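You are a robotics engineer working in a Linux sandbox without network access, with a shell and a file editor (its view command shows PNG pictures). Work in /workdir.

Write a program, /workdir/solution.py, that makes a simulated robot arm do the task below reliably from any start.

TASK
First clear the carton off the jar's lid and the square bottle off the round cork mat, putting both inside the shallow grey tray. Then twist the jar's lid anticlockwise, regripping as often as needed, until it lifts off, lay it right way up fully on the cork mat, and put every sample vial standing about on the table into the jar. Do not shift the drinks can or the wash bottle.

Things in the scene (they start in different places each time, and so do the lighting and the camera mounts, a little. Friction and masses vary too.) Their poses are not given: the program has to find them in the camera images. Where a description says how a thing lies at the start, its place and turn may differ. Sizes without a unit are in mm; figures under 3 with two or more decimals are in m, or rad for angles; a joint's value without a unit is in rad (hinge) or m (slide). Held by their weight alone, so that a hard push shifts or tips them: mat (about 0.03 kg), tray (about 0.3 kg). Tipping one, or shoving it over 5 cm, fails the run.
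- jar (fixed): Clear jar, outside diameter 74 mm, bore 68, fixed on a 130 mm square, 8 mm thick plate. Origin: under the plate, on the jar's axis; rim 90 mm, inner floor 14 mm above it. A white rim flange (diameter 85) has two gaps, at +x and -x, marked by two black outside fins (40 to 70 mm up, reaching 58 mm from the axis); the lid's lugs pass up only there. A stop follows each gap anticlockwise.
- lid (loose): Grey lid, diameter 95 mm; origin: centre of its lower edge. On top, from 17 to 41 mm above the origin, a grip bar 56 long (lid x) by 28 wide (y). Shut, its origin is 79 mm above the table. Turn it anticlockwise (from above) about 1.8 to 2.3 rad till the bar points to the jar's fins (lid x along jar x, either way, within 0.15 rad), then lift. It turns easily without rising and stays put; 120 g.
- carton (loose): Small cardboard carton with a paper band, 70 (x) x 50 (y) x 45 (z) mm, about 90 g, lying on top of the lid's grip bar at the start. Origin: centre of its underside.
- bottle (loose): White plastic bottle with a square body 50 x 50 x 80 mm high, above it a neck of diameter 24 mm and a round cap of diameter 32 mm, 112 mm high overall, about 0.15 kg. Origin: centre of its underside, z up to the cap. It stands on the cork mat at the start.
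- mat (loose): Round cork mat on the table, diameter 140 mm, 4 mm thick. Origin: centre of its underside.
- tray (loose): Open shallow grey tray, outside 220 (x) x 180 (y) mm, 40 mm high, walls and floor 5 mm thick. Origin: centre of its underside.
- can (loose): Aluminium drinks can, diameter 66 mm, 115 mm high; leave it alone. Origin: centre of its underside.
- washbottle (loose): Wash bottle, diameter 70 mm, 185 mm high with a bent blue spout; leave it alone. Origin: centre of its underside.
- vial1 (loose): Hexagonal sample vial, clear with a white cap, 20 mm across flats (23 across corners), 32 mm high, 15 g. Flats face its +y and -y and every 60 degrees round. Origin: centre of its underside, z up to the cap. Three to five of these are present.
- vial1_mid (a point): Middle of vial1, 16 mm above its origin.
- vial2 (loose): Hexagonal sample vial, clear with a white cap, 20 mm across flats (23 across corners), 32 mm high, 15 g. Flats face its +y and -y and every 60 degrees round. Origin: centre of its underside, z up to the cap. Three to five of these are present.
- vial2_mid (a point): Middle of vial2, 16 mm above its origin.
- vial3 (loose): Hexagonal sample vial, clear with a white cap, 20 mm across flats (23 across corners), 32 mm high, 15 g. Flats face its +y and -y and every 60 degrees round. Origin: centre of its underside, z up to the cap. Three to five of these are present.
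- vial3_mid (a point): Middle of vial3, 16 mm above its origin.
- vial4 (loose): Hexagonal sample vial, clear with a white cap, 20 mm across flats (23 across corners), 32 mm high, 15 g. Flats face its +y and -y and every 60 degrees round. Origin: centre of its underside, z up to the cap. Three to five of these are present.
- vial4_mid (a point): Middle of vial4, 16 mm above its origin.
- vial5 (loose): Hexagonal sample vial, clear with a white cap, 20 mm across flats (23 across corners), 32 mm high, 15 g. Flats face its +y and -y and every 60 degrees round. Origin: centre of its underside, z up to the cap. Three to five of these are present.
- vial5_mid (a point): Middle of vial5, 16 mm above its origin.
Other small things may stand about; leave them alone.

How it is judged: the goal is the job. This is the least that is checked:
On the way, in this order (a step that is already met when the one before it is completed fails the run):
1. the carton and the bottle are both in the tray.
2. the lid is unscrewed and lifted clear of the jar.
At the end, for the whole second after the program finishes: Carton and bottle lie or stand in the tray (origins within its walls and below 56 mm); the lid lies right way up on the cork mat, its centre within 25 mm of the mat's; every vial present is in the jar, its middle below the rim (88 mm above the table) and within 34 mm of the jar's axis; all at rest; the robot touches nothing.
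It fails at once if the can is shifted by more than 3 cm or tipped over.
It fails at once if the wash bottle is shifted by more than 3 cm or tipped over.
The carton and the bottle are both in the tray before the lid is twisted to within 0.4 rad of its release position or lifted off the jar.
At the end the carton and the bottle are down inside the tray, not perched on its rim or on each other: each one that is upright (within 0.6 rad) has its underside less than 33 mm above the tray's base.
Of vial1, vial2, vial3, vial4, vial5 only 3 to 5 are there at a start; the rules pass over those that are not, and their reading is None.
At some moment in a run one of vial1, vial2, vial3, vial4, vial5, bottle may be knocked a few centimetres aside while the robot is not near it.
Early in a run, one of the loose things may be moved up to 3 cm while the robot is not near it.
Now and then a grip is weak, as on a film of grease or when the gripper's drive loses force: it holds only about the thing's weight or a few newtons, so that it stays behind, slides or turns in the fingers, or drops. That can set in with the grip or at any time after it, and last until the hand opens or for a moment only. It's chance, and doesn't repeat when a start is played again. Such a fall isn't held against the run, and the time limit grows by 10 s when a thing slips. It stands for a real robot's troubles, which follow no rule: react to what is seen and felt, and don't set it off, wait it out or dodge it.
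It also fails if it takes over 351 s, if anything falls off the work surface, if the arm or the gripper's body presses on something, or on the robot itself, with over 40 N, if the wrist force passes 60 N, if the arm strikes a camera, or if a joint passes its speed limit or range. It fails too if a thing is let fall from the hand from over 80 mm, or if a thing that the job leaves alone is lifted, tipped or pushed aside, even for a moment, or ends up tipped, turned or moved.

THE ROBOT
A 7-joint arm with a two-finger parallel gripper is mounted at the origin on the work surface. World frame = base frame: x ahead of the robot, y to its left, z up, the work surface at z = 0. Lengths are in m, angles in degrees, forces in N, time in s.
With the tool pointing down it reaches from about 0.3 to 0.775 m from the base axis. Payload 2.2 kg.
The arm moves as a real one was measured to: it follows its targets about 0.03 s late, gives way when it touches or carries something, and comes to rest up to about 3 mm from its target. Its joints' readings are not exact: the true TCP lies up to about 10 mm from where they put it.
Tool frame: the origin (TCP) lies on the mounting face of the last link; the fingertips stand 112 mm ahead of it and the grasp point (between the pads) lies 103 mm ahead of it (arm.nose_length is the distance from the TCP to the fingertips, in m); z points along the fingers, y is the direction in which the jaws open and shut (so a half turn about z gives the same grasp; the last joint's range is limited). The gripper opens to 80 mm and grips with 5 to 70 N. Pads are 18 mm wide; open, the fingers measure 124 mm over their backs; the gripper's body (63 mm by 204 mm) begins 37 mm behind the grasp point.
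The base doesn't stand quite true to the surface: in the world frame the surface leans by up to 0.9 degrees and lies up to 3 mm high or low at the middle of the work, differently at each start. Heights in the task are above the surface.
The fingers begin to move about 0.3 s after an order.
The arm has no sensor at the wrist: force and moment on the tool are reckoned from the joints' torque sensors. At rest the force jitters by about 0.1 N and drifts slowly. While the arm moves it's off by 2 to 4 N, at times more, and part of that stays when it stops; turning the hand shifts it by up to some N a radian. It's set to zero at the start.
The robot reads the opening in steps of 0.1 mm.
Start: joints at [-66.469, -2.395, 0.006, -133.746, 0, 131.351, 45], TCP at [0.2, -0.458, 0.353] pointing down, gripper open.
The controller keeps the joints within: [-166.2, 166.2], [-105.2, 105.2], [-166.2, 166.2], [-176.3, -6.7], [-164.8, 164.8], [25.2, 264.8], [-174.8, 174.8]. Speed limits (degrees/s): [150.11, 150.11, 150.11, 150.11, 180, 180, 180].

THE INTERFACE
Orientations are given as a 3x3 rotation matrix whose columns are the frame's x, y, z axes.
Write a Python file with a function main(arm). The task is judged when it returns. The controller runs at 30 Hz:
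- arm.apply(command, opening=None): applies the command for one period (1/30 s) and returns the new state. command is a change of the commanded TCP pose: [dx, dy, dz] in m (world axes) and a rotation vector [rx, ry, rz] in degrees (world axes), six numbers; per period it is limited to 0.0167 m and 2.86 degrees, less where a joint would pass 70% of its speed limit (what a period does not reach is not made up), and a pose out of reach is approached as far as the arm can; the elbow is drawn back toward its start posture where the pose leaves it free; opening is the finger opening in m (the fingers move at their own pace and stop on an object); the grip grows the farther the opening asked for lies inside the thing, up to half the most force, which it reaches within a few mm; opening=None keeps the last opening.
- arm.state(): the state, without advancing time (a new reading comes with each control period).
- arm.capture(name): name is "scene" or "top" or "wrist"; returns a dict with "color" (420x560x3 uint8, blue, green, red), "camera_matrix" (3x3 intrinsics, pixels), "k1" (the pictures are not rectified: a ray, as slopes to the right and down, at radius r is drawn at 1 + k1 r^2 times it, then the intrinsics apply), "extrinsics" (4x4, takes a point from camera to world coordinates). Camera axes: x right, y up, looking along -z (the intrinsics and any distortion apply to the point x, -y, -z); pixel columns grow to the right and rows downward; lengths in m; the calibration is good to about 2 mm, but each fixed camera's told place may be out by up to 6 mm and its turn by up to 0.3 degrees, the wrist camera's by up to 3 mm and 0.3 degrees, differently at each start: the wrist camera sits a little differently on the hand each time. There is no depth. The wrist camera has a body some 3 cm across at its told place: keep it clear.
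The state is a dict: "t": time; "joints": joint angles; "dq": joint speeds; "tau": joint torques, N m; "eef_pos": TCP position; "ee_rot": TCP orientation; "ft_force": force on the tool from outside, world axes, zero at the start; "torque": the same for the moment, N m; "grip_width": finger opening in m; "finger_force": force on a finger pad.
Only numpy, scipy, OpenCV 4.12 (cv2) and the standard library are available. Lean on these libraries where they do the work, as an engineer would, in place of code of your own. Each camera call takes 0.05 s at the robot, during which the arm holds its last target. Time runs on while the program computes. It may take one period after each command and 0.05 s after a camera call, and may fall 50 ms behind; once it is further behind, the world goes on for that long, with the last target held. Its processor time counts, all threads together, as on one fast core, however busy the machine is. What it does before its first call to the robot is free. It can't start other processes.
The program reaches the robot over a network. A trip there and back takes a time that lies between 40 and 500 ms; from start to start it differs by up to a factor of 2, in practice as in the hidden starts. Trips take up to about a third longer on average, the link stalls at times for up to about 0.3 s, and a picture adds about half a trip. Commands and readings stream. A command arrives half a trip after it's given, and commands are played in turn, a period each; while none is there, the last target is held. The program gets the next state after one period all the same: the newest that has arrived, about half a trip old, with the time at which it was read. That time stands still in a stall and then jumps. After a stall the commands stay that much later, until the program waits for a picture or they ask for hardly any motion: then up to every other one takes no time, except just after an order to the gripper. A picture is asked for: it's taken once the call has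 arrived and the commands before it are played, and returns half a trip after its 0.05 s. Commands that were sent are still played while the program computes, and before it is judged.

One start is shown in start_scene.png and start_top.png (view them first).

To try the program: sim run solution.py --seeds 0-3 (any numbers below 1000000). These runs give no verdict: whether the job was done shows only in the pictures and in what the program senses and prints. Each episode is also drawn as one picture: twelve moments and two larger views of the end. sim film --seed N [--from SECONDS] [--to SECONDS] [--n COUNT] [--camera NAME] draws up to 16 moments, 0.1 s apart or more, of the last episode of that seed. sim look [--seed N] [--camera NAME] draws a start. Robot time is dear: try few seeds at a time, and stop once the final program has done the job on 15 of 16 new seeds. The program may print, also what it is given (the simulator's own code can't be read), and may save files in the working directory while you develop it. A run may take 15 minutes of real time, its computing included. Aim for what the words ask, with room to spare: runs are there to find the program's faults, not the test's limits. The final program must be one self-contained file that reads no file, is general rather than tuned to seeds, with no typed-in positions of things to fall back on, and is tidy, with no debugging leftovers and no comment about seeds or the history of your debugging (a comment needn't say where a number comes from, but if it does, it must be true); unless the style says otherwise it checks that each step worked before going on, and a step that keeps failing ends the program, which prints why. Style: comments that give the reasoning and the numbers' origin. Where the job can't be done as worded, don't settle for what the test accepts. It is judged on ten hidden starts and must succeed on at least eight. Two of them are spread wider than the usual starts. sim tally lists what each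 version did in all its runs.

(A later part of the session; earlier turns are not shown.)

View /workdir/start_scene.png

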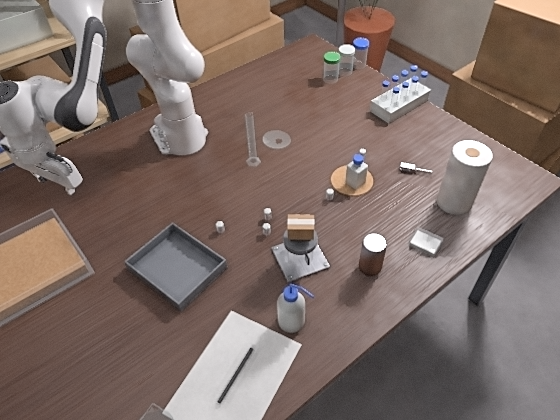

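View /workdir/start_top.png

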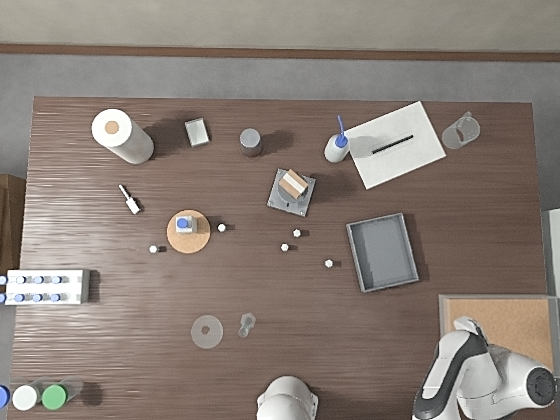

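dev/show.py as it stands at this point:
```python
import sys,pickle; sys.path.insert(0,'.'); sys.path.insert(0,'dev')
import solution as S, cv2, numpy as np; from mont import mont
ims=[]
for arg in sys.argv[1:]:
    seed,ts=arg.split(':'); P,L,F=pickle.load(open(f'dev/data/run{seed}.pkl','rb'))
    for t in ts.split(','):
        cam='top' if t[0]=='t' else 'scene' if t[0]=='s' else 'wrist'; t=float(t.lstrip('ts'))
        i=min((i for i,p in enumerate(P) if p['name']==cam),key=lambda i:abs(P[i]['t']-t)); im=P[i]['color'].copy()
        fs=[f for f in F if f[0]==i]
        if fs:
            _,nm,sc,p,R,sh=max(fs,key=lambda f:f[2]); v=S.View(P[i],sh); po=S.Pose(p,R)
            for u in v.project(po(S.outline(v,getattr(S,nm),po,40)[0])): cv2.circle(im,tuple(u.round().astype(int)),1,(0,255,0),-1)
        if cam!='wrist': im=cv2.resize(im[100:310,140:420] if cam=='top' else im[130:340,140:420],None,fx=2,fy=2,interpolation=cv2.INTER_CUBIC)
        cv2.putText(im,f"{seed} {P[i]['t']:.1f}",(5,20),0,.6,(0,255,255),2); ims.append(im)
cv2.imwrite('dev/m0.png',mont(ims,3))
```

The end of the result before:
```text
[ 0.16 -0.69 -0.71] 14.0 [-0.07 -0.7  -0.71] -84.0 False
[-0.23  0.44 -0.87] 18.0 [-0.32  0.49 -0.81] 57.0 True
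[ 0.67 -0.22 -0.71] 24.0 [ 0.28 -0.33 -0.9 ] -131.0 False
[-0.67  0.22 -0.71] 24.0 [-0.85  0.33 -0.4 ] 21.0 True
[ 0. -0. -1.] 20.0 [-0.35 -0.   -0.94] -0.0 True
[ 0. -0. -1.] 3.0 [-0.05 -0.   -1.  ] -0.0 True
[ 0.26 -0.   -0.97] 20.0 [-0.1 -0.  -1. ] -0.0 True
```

```bash
cd /workdir && awk 'length>120' solution.py; sim run solution.py --seeds 200-203 2>&1 | tee -a dev/final.log
```

```text
seed 200: ran (202.27 s, 3.25 s of it while the program computed)
  peaks (forces smoothed over 0.04 s; joint_speed as a share of its limit): {'wrist_N': 11.49, 'joint_speed': 0.44}
  printed:
     11.9 s  jar at [ 0.532 -0.031  0.003]; wrist camera off by [ 1.6 -1.2  0.4] mm, top camera by [8.1 7.  3.4] mm
     36.4 s  carton is in the tray
     60.6 s  bottle is in the tray
     62.1 s  carton is in the tray
     84.0 s  lid turned by 2.06 rad
     86.1 s  lid is lifted
     95.4 s  lid is on the mat, 4 mm off its middle
    102.2 s  4 vials to fetch
    119.4 s  vial: it slipped from the fingers
    151.8 s  vial 1 is in the jar
    167.5 s  vial 2 is in the jar
    181.5 s  vial 3 is in the jar
    195.1 s  vial 4 is in the jar
    200.1 s  done
seed 201: ran (192.93 s, 3.19 s of it while the program computed)
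  peaks (forces smoothed over 0.04 s; joint_speed as a share of its limit): {'wrist_N': 12.36, 'joint_speed': 0.43}
  printed:
     12.8 s  jar at [ 0.608 -0.057  0.002]; wrist camera off by [ 0.2 -2.  -0.2] mm, top camera by [ 4.2 -0.9  2.1] mm
     31.4 s  carton is in the tray
     53.2 s  bottle is in the tray
     54.7 s  carton is in the tray
     76.4 s  lid turned by 1.03 rad
     88.0 s  lid turned by 0.98 rad
     91.2 s  lid is lifted
     99.2 s  lid is on the mat, 3 mm off its middle
    106.4 s  5 vials to fetch
    123.9 s  vial 1 is in the jar
    139.2 s  vial 2 is in the jar
    151.4 s  vial 3 is in the jar
    162.9 s  vial 4 is in the jar
    184.7 s  vial 5 is in the jar
    191.0 s  done
seed 202: ran (167.22 s, 3.06 s of it while the program computed)
  peaks (forces smoothed over 0.04 s; joint_speed as a share of its limit): {'wrist_N': 9.31, 'joint_speed': 0.49}
  printed:
     11.9 s  jar at [0.521 0.039 0.003]; wrist camera off by [ 0.7 -3.7 -0.8] mm, top camera by [-0.6  7.   2.6] mm
     29.1 s  carton is in the tray
     49.5 s  bottle is in the tray
     50.9 s  carton is in the tray
     74.0 s  lid turned by 1.87 rad
     76.6 s  lid is lifted
     84.7 s  lid is on the mat, 2 mm off its middle
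     90.9 s  4 vials to fetch
    111.0 s  vial 1 is in the jar
    131.7 s  vial 2 is in the jar
    145.9 s  vial 3 is in the jar
    160.4 s  vial 4 is in the jar
    165.2 s  done
seed 203: ran (182.09 s, 3.39 s of it while the program computed)
  peaks (forces smoothed over 0.04 s; joint_speed as a share of its limit): {'wrist_N': 10.73, 'joint_speed': 0.48}
  printed:
     11.2 s  jar at [ 0.626 -0.129  0.005]; wrist camera off by [ 0.1 -2.8  0.2] mm, top camera by [ 4.8 -5.7  5. ] mm
     32.5 s  carton is in the tray
     53.0 s  bottle is in the tray
     54.5 s  carton is in the tray
     76.9 s  lid: the grip is weak
     99.8 s  lid turned by 0.95 rad
    111.9 s  lid turned by 0.02 rad
    113.4 s  lid is lifted
    119.8 s  lid is on the mat, 1 mm off its middle
    126.5 s  3 vials to fetch
    148.2 s  vial 1 is in the jar
    162.7 s  vial 2 is in the jar
    174.2 s  vial 3 is in the jar
    180.2 s  done
seed 200 drawn, picture: /workdir/pics/film_38_200.png
seed 201 drawn, picture: /workdir/pics/film_38_201.png
seed 202 drawn, picture: /workdir/pics/film_38_202.png
seed 203 drawn, picture: /workdir/pics/film_38_203.png
4 run
```

```bash
cd /workdir && cat > dev/ends.py <<'P'
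import sys,glob,cv2,numpy as np
rows=[]
for s in sys.argv[1:]:
    f=max(glob.glob(f'pics/film_*_{s}.png'),key=lambda n:int(n.split('_')[1]))
    im=cv2.imread(f)[-450:].copy(); cv2.putText(im,s,(5,60),0,1,(0,255,255),2); rows.append(im)
cv2.imwrite('dev/m0.png',np.vstack(rows))
P
python3 dev/ends.py 200 201 202 203; sim tally | tail -2
```

View /workdir/dev/m0.png

```text
version 10, dev/lean.py: 1 runs, on seeds 11; peak wrist force 12 N, highest fall 0 mm, largest shift of a thing to be left alone 0 mm
version 11, solution.py as it stands: 4 runs, on seeds 200-203; peak wrist force 12 N, highest fall 42 mm, largest shift of a thing to be left alone 0 mm
```

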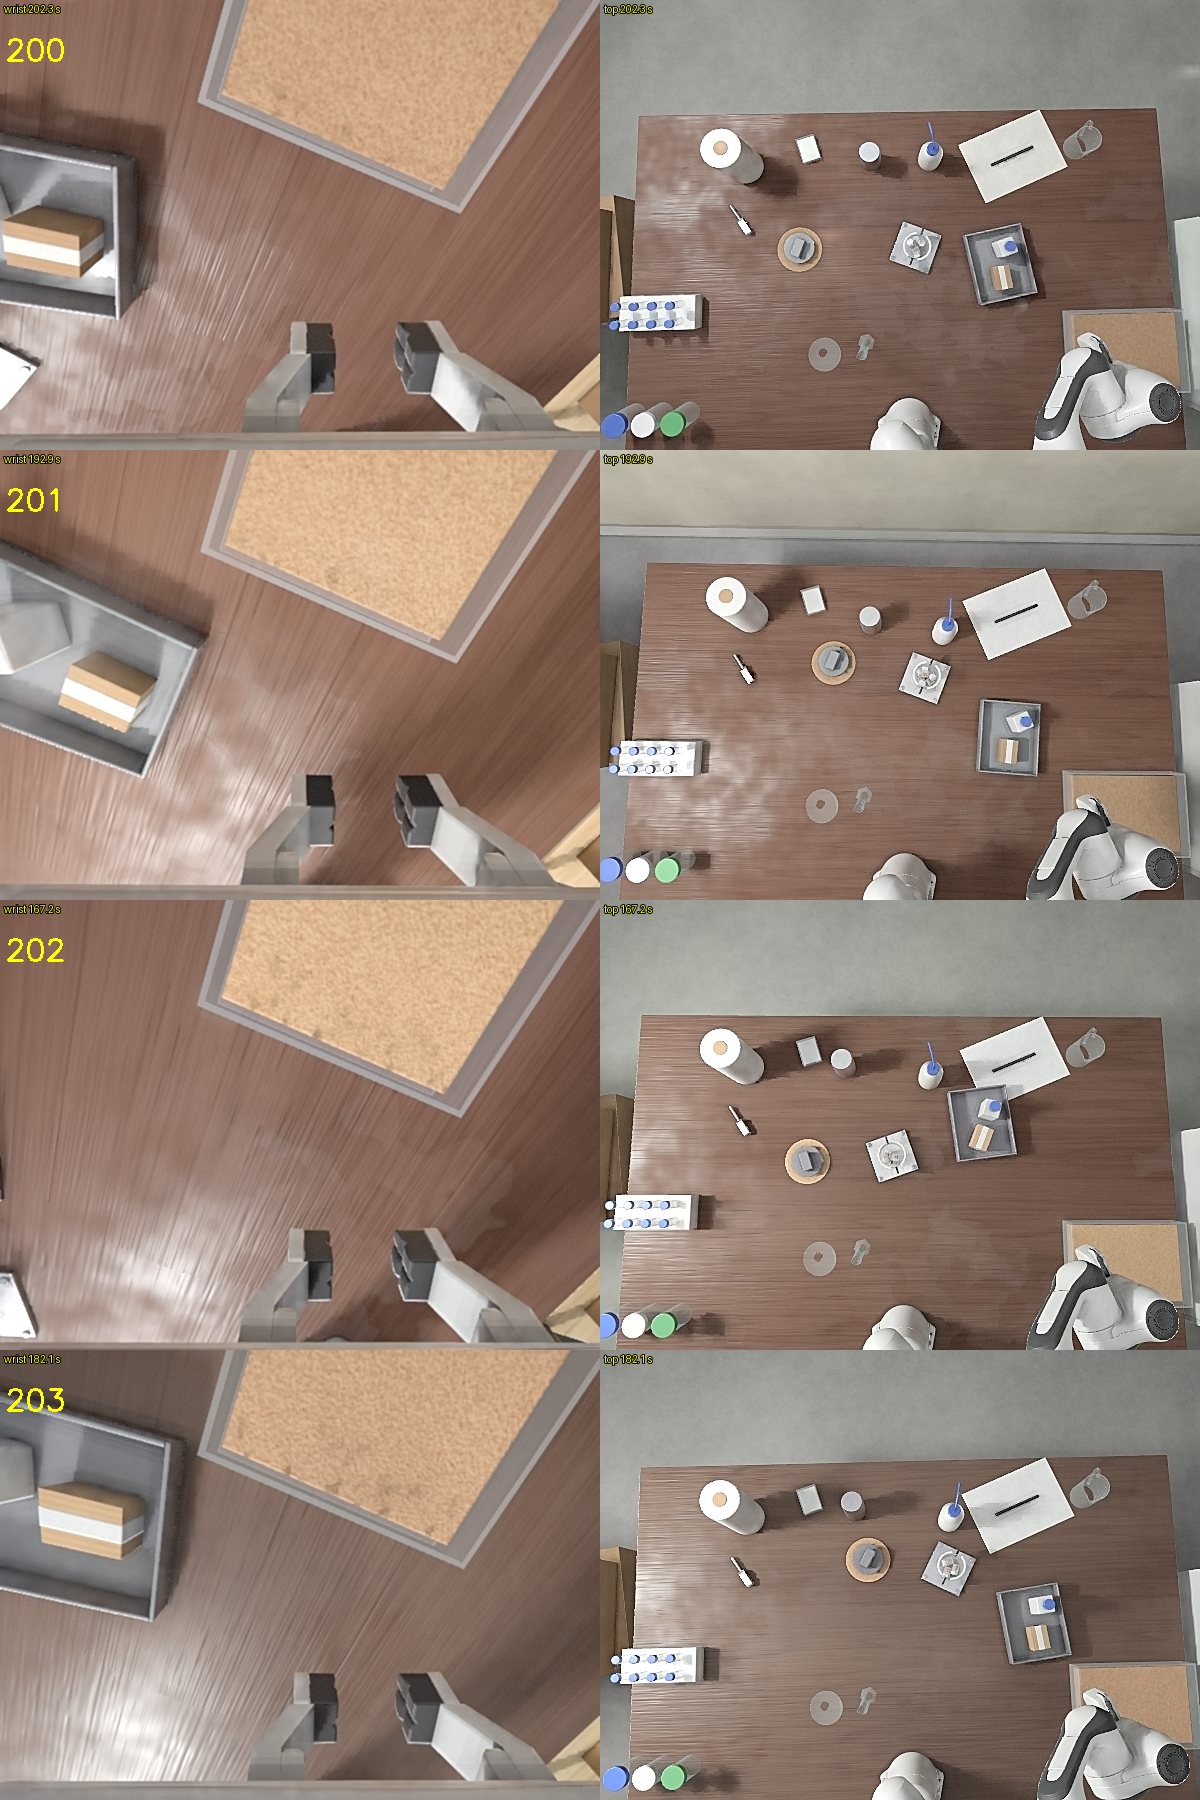

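```bash
cd /workdir && sim run solution.py --seeds 204-207 2>&1 | tee -a dev/final.log; python3 dev/ends.py 204 205 206 207; sim tally | tail -1
```

View /workdir/dev/m0.png

```text
seed 204: ran (171.08 s, 2.85 s of it while the program computed)
  peaks (forces smoothed over 0.04 s; joint_speed as a share of its limit): {'wrist_N': 12.16, 'joint_speed': 0.43}
  printed:
     12.3 s  jar at [0.546 0.066 0.005]; wrist camera off by [ 1.1 -2.3  0.3] mm, top camera by [-3.9  6.7  4.5] mm
     30.2 s  carton is in the tray
     53.1 s  bottle is in the tray
     54.6 s  carton is in the tray
     78.4 s  lid turned by 2.13 rad
     81.0 s  lid is lifted
     88.8 s  lid is on the mat, 3 mm off its middle
     95.9 s  4 vials to fetch
    117.9 s  vial 1 is in the jar
    132.3 s  vial 2 is in the jar
    147.9 s  vial 3 is in the jar
    164.1 s  vial 4 is in the jar
    169.1 s  done
seed 205: ran (172.33 s, 2.86 s of it while the program computed)
  peaks (forces smoothed over 0.04 s; joint_speed as a share of its limit): {'wrist_N': 12.88, 'joint_speed': 0.42}
  printed:
     13.7 s  jar at [ 0.598 -0.011  0.004]; wrist camera off by [1.4 0.6 1.5] mm, top camera by [4.3 1.9 4.5] mm
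     33.2 s  carton is in the tray
     56.5 s  bottle is in the tray
     58.4 s  carton is in the tray
     82.0 s  lid turned by 2.20 rad
     85.2 s  lid is lifted
     93.5 s  lid is on the mat, 1 mm off its middle
     99.9 s  4 vials to fetch
    122.5 s  vial 1 is in the jar
    137.4 s  vial 2 is in the jar
    151.3 s  vial 3 is in the jar
    165.3 s  vial 4 is in the jar
    170.2 s  done
seed 206: ran (199.56 s, 3.67 s of it while the program computed)
  peaks (forces smoothed over 0.04 s; joint_speed as a share of its limit): {'wrist_N': 12.28, 'joint_speed': 0.45}
  printed:
     11.3 s  jar at [ 0.536 -0.087  0.001]; wrist camera off by [ 0.4 -0.4  0.1] mm, top camera by [4.8 0.3 1. ] mm
     29.5 s  carton is in the tray
     50.4 s  bottle is in the tray
     51.8 s  carton is in the tray
     72.1 s  lid turned by 1.86 rad
     74.4 s  lid is lifted
     82.5 s  lid is on the mat, 6 mm off its middle
     88.9 s  5 vials to fetch
    113.6 s  vial 1 is in the jar
    131.0 s  vial 2 is in the jar
    145.8 s  vial 3 is in the jar
    159.8 s  vial 4 is in the jar
    166.9 s  vial: it slipped from the fingers
    188.8 s  vial 5 is in the jar
    197.5 s  done
seed 207: ran (169.8 s, 3.11 s of it while the program computed)
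  peaks (forces smoothed over 0.04 s; joint_speed as a share of its limit): {'wrist_N': 12.92, 'joint_speed': 0.42}
  printed:
     12.7 s  jar at [0.559 0.068 0.006]; wrist camera off by [2.  0.2 1.6] mm, top camera by [9.3 5.3 5.7] mm
     31.1 s  carton is in the tray
     52.1 s  bottle is in the tray
     53.6 s  carton is in the tray
     75.9 s  lid turned by 2.12 rad
     78.2 s  lid is lifted
     84.3 s  lid is on the mat, 4 mm off its middle
     92.0 s  5 vials to fetch
    110.3 s  vial 1 is in the jar
    125.9 s  vial 2 is in the jar
    138.3 s  vial 3 is in the jar
    150.1 s  vial 4 is in the jar
    163.1 s  vial 5 is in the jar
    167.9 s  done
seed 204 drawn, picture: /workdir/pics/film_42_204.png
seed 205 drawn, picture: /workdir/pics/film_42_205.png
seed 206 drawn, picture: /workdir/pics/film_42_206.png
seed 207 drawn, picture: /workdir/pics/film_42_207.png
4 run
version 11, solution.py as it stands: 8 runs, on seeds 200-207; peak wrist force 13 N, highest fall 43 mm, largest shift of a thing to be left alone 0 mm
```

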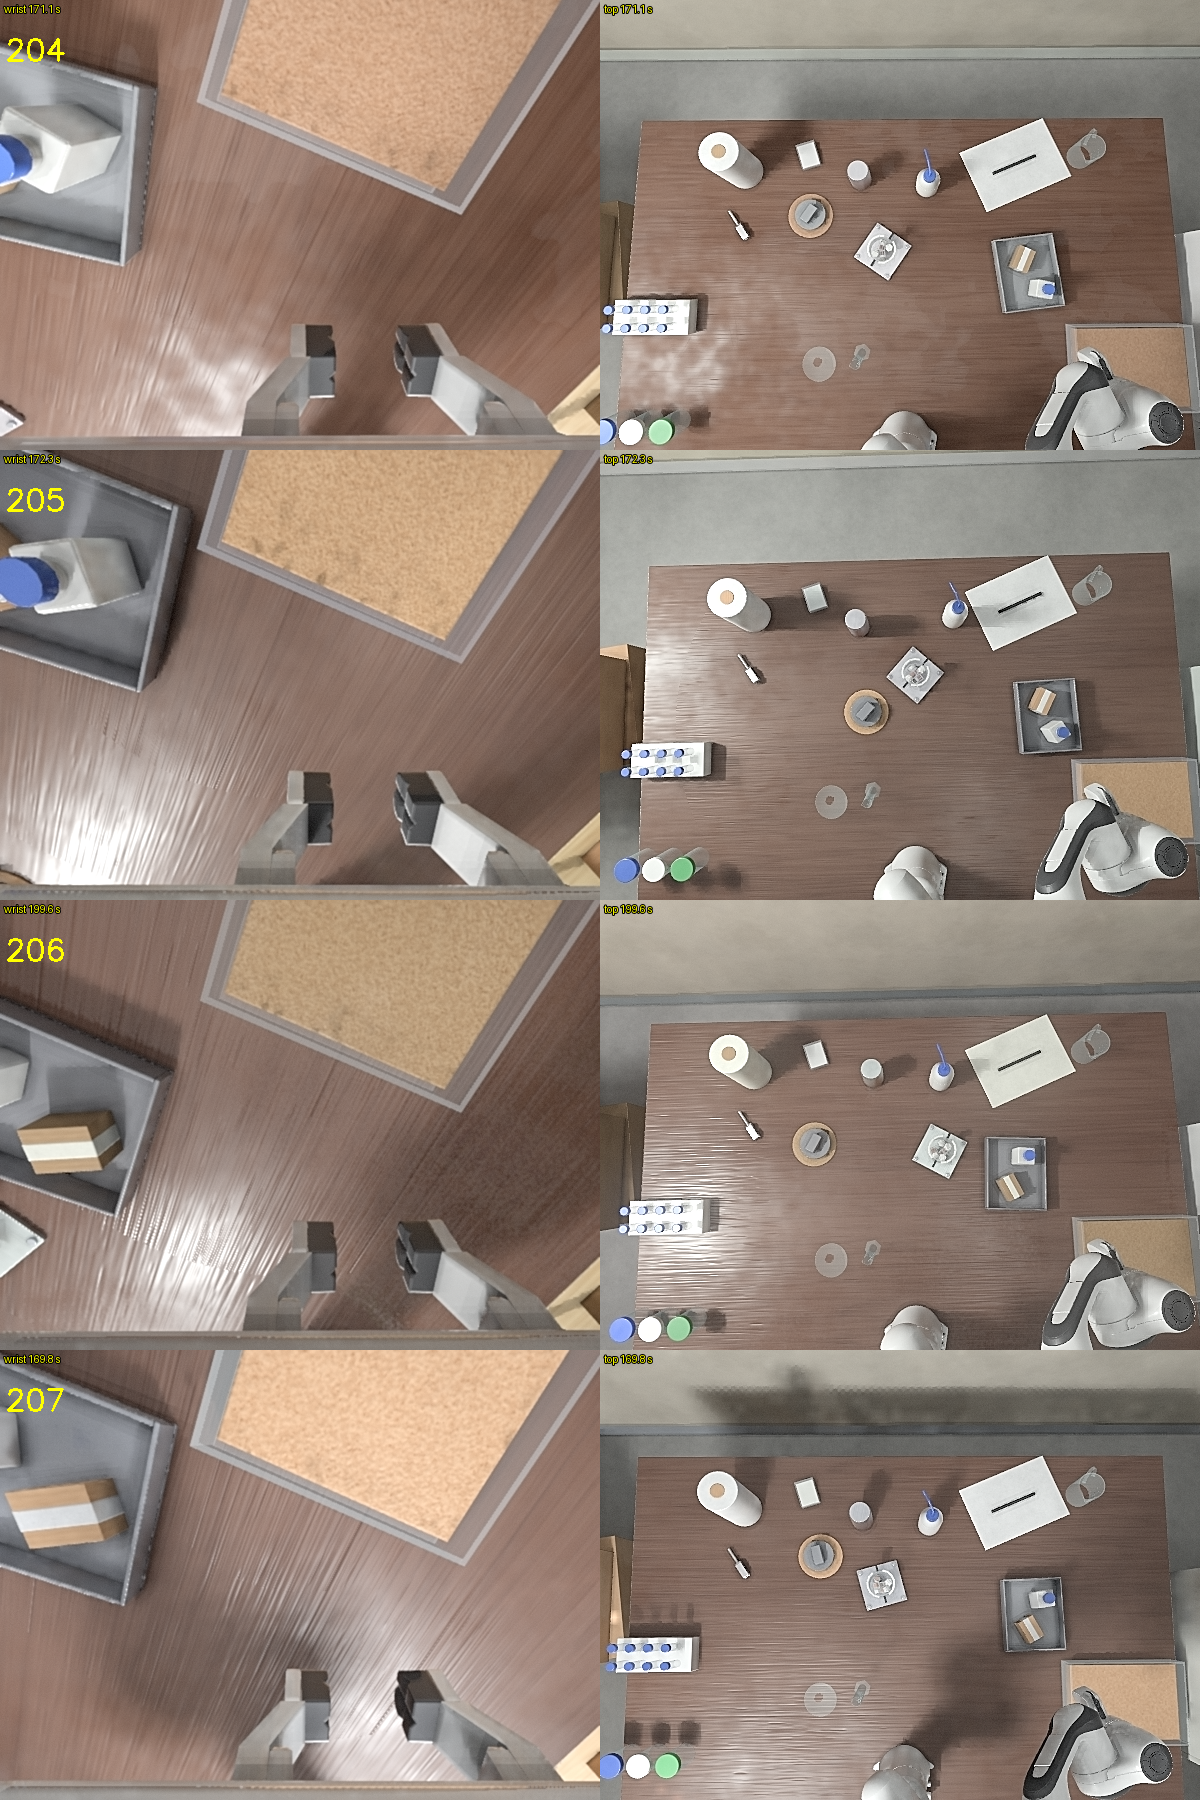

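```bash
cd /workdir && sim run solution.py --seeds 208-211 2>&1 | tee -a dev/final.log; python3 dev/ends.py 208 209 210 211; sim tally | tail -1
```

View /workdir/dev/m0.png

```text
seed 208: ran (331.65 s, 6.42 s of it while the program computed)
  peaks (forces smoothed over 0.04 s; joint_speed as a share of its limit): {'wrist_N': 24.29, 'joint_speed': 0.53}
  printed:
     13.2 s  jar at [ 0.609 -0.013  0.006]; wrist camera off by [-1.8 -1.1  1.2] mm, top camera by [5.4 3.4 6. ] mm
     30.3 s  carton is in the tray
     51.1 s  bottle is in the tray
     52.5 s  carton is in the tray
     73.9 s  lid turned by 1.82 rad
     76.5 s  lid is lifted
     83.2 s  lid is on the mat, 3 mm off its middle
     89.2 s  4 vials to fetch
    111.1 s  vial 1 is in the jar
    127.7 s  vial 2 is in the jar
    141.2 s  vial: touched 36 mm too early in the jar
    142.3 s  vial: it slipped from the fingers
    169.9 s  vial 3 is in the jar
    171.3 s  vial: there is no room for the hand
    203.2 s  vial: it does not go into the jar as it is held
    232.2 s  vial: touched 9 mm too early in the jar
    240.2 s  vial: it does not go into the jar as it is held
    268.2 s  vial: touched 7 mm too early in the jar
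    277.4 s  vial: it does not go into the jar as it is held
    304.6 s  vial 4 is in the jar
    329.6 s  done
seed 209: ran (191.29 s, 3.01 s of it while the program computed)
  peaks (forces smoothed over 0.04 s; joint_speed as a share of its limit): {'wrist_N': 13.68, 'joint_speed': 0.46}
  printed:
     12.5 s  jar at [0.542 0.09  0.006]; wrist camera off by [ 0.8 -1.4  1. ] mm, top camera by [ 1.7 10.3  5.9] mm
     33.5 s  carton is in the tray
     54.2 s  bottle is in the tray
     55.6 s  carton is in the tray
     77.8 s  lid turned by 1.93 rad
     80.9 s  lid is lifted
     89.0 s  lid is on the mat, 3 mm off its middle
     95.9 s  4 vials to fetch
    110.7 s  vial: it slipped from the fingers
    140.4 s  vial 1 is in the jar
    156.1 s  vial 2 is in the jar
    170.2 s  vial 3 is in the jar
    184.0 s  vial 4 is in the jar
    189.2 s  done
seed 210: ran (188.07 s, 3.15 s of it while the program computed)
  peaks (forces smoothed over 0.04 s; joint_speed as a share of its limit): {'wrist_N': 11.14, 'joint_speed': 0.5}
  printed:
     13.5 s  jar at [ 0.703 -0.026  0.006]; wrist camera off by [-1.4 -3.2  0.2] mm, top camera by [ 2.9 13.3  5.6] mm
     32.5 s  carton is in the tray
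     52.1 s  bottle is in the tray
     53.4 s  carton is in the tray
     78.9 s  lid turned by 1.50 rad
     91.5 s  lid turned by 0.53 rad
     93.7 s  lid is lifted
    102.5 s  lid is on the mat, 2 mm off its middle
    109.4 s  5 vials to fetch
    128.9 s  vial 1 is in the jar
    143.7 s  vial 2 is in the jar
    156.0 s  vial 3 is in the jar
    167.8 s  vial 4 is in the jar
    181.8 s  vial 5 is in the jar
    185.8 s  done
seed 211: ran (150.68 s, 3.02 s of it while the program computed)
  peaks (forces smoothed over 0.04 s; joint_speed as a share of its limit): {'wrist_N': 10.31, 'joint_speed': 0.54}
  printed:
     12.9 s  jar at [ 0.667 -0.016  0.004]; wrist camera off by [ 0.1 -1.4  0.5] mm, top camera by [7.7 7.4 3.8] mm
     31.9 s  carton is in the tray
     50.9 s  bottle is in the tray
     52.1 s  carton is in the tray
     72.7 s  lid turned by 0.66 rad
     86.1 s  lid turned by 1.35 rad
     87.7 s  lid is lifted
     96.1 s  lid is on the mat, 3 mm off its middle
    103.2 s  3 vials to fetch
    121.0 s  vial 1 is in the jar
    131.9 s  vial 2 is in the jar
    143.8 s  vial 3 is in the jar
    148.7 s  done
seed 208 drawn, picture: /workdir/pics/film_46_208.png
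seed 209 drawn, picture: /workdir/pics/film_46_209.png
seed 210 drawn, picture: /workdir/pics/film_46_210.png
seed 211 drawn, picture: /workdir/pics/film_46_211.png
4 run
version 11, solution.py as it stands: 12 runs, on seeds 200-211; peak wrist force 24 N, highest fall 45 mm, largest shift of a thing to be left alone 181 mm
```

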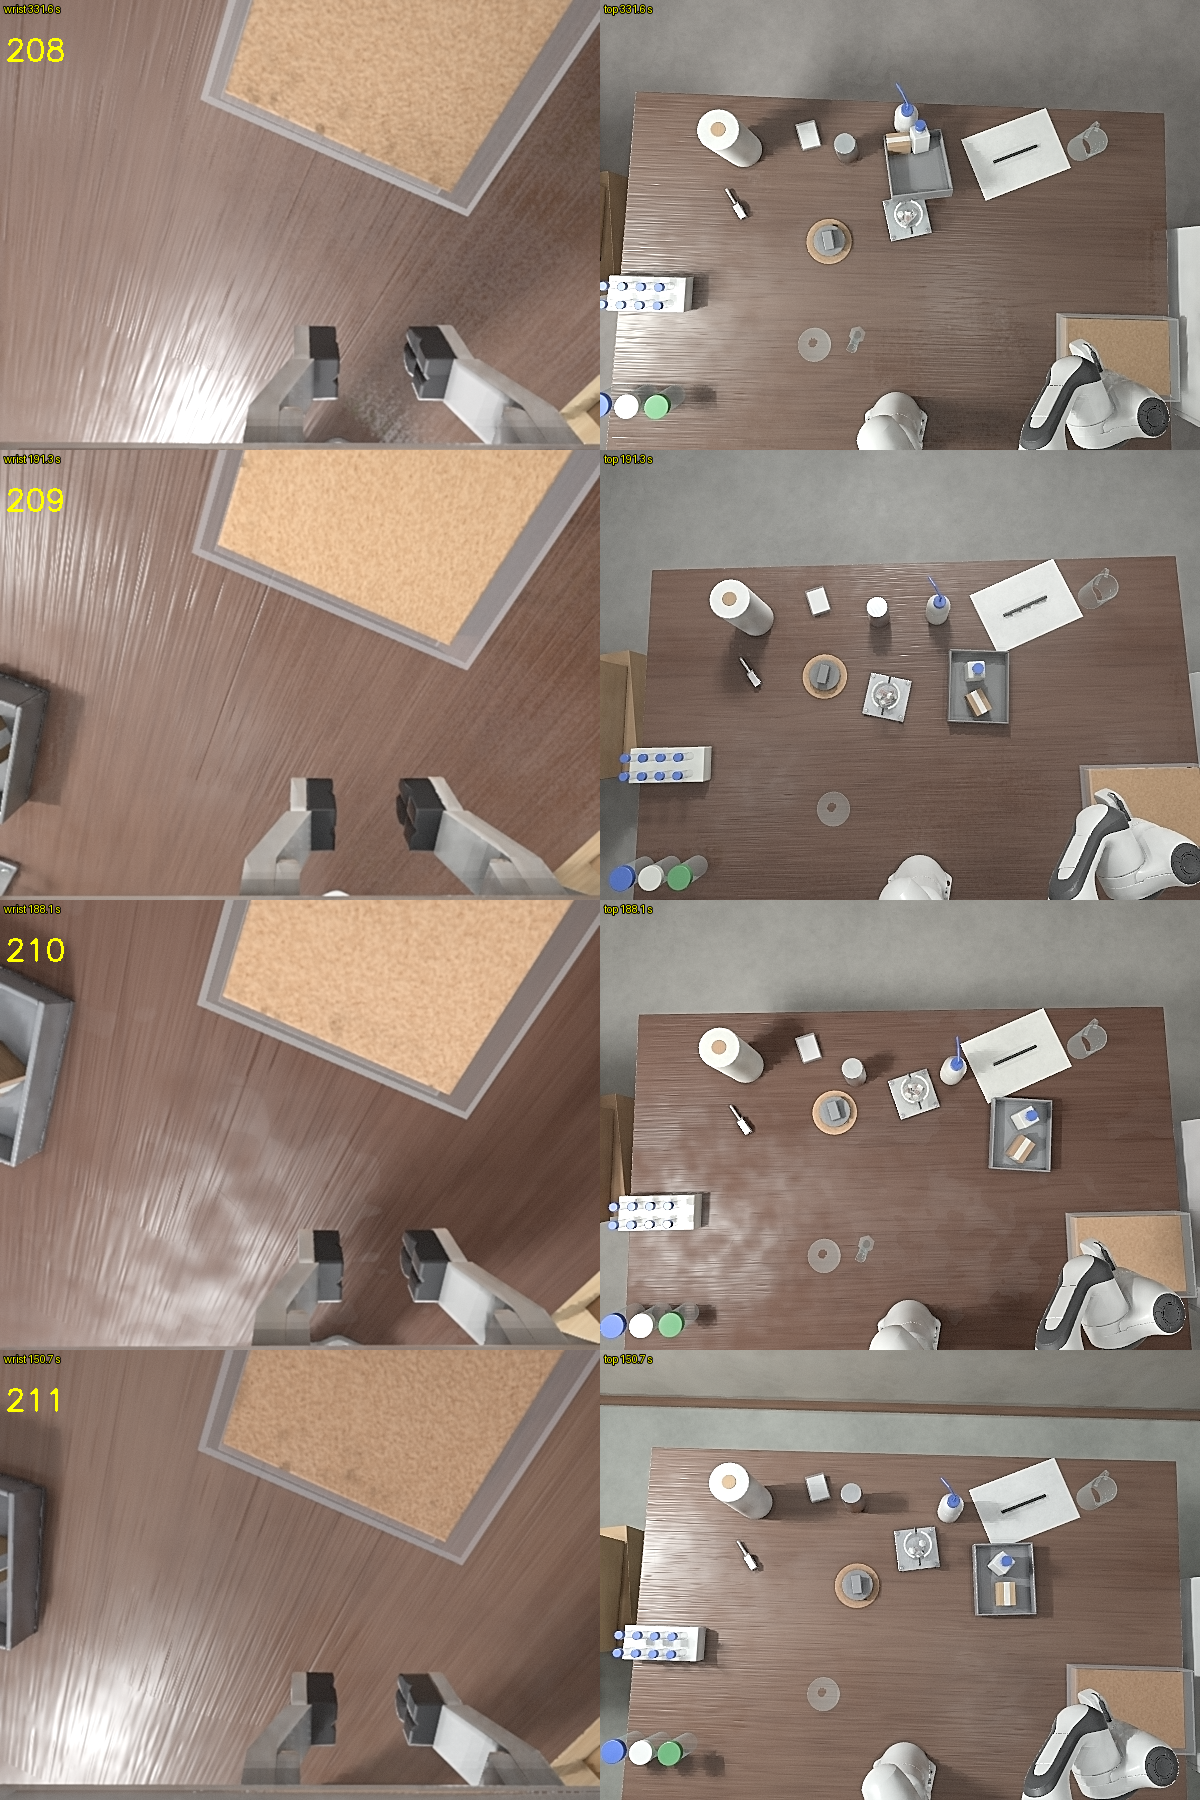

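```bash
cd /workdir && sim film --seed 208 --from 128 --to 330 --n 16 --camera top
```

View /workdir/pics/film_46_208.png

```text
picture: /workdir/pics/part_4_208.png
```

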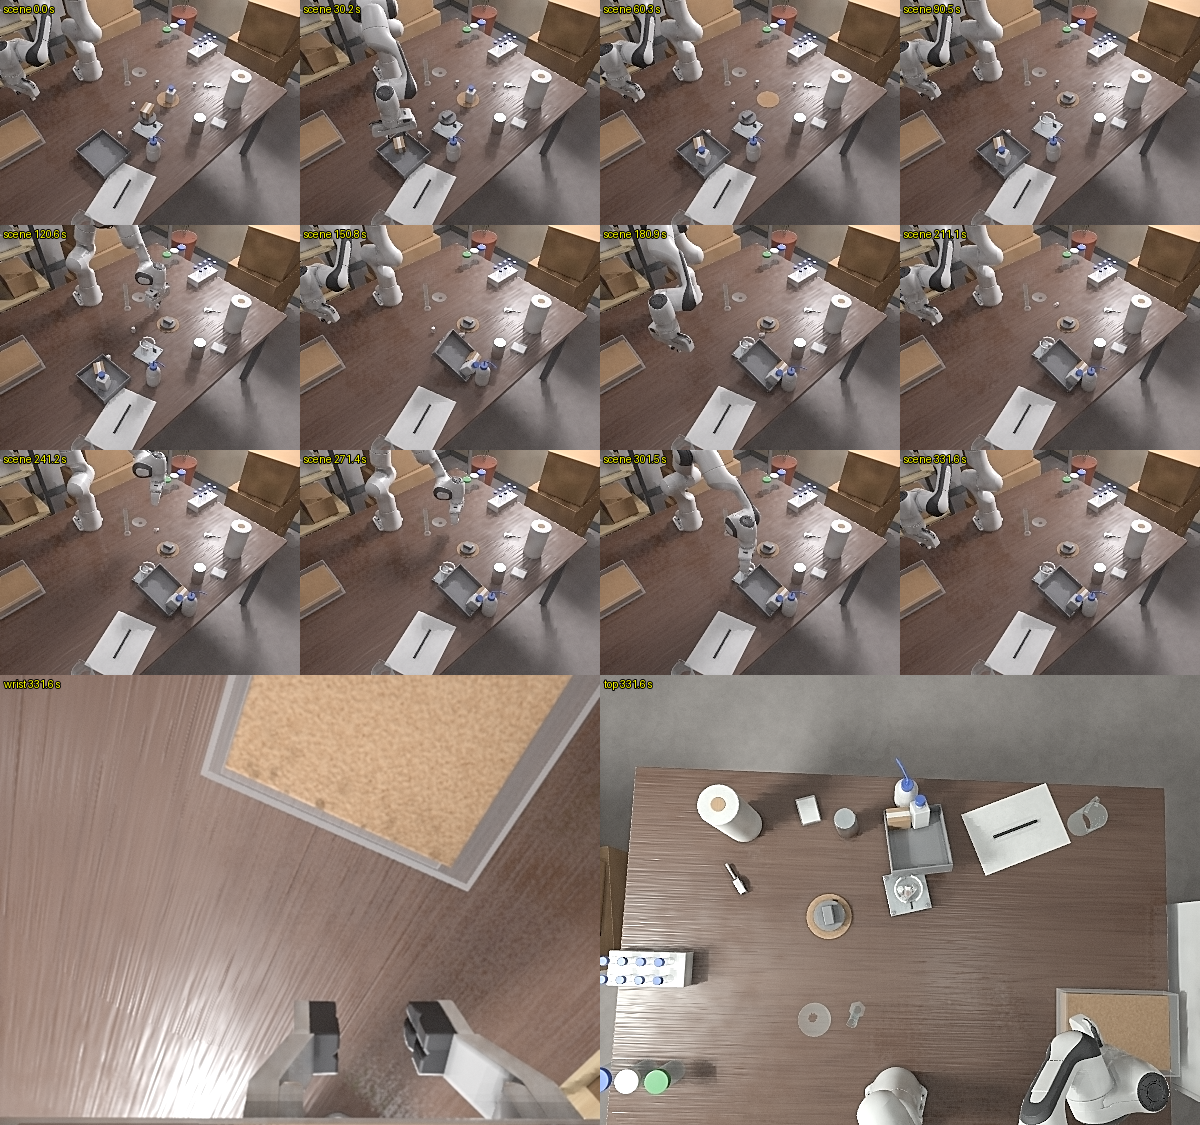

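```bash
cd /workdir && sim film --seed 208 --from 128.5 --to 143.5 --n 16 --camera wrist;  sim film --seed 208 --from 128.5 --to 143.5 --n 16 --camera scene; sim look --seed 208 --camera top
```

```text
picture: /workdir/pics/part_5_208.png
picture: /workdir/pics/part_6_208.png
picture: /workdir/pics/look_150.png
```

View /workdir/pics/part_5_208.png

View /workdir/pics/part_6_208.png

View /workdir/pics/look_150.png

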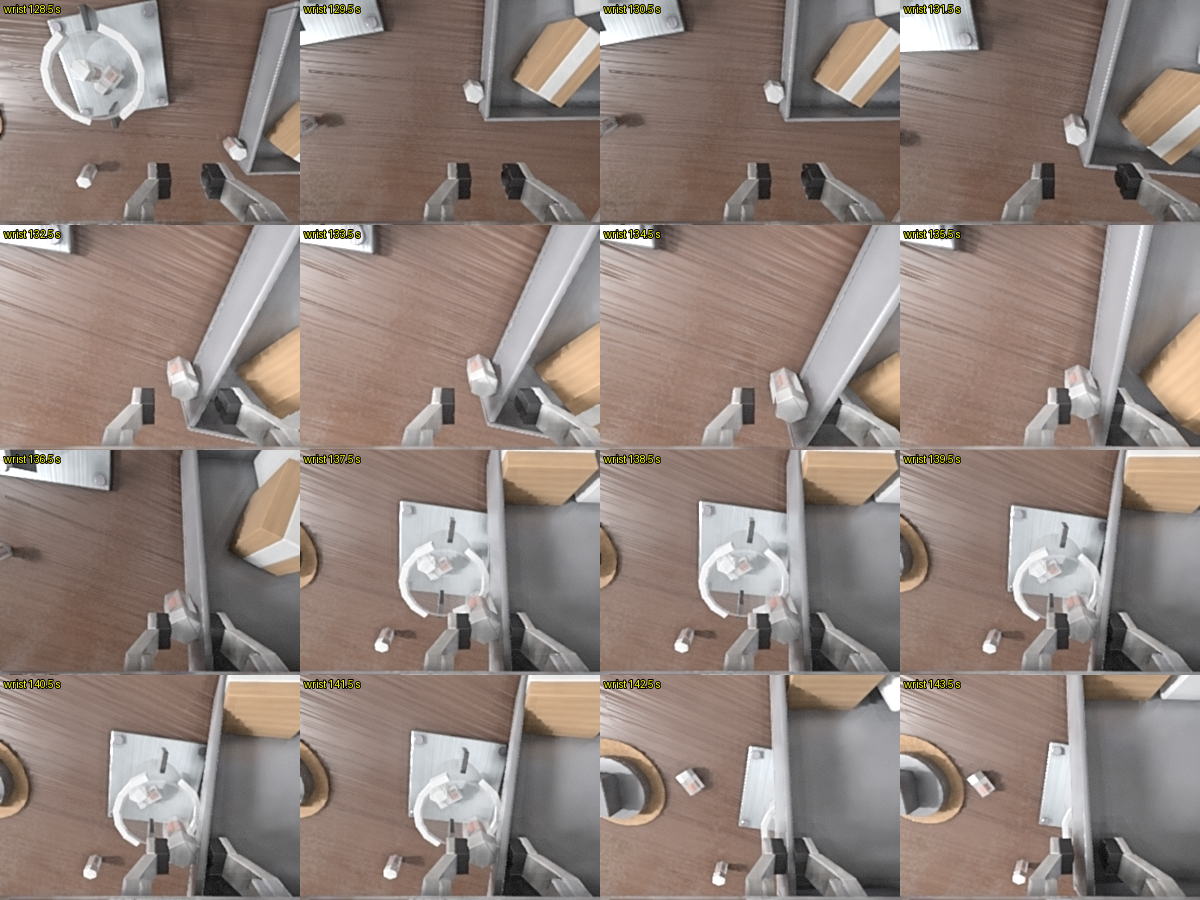

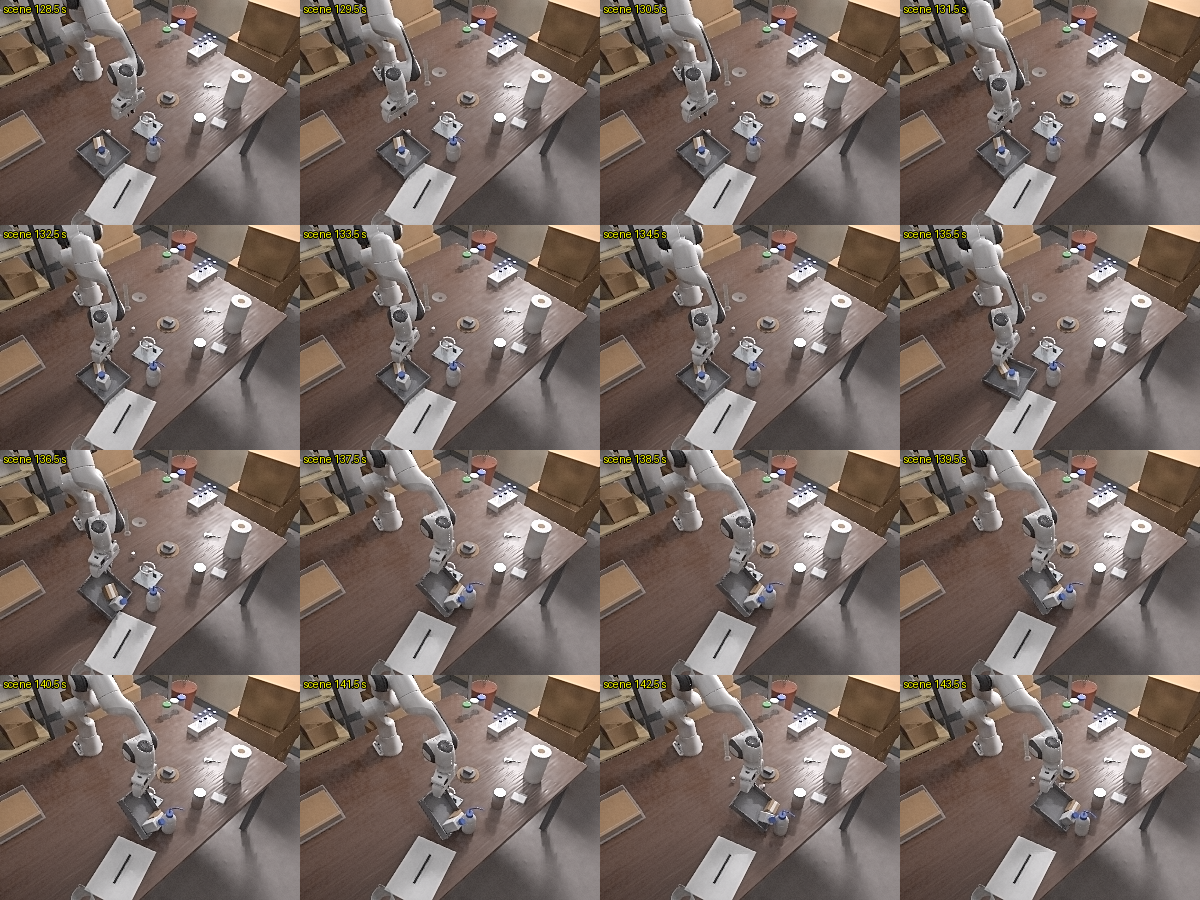

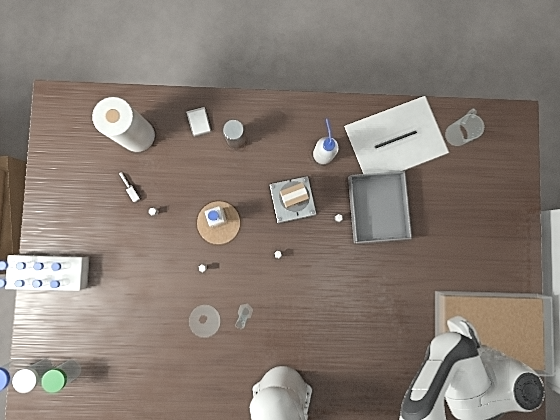

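```bash
cd /workdir && sim film --seed 208 --from 222 --to 237 --n 16 --camera wrist; sim film --seed 208 --from 168 --to 204 --n 16 --camera wrist
```

View /workdir/pics/part_7_208.png

View /workdir/pics/part_8_208.png

```text
picture: /workdir/pics/part_7_208.png
picture: /workdir/pics/part_8_208.png
```

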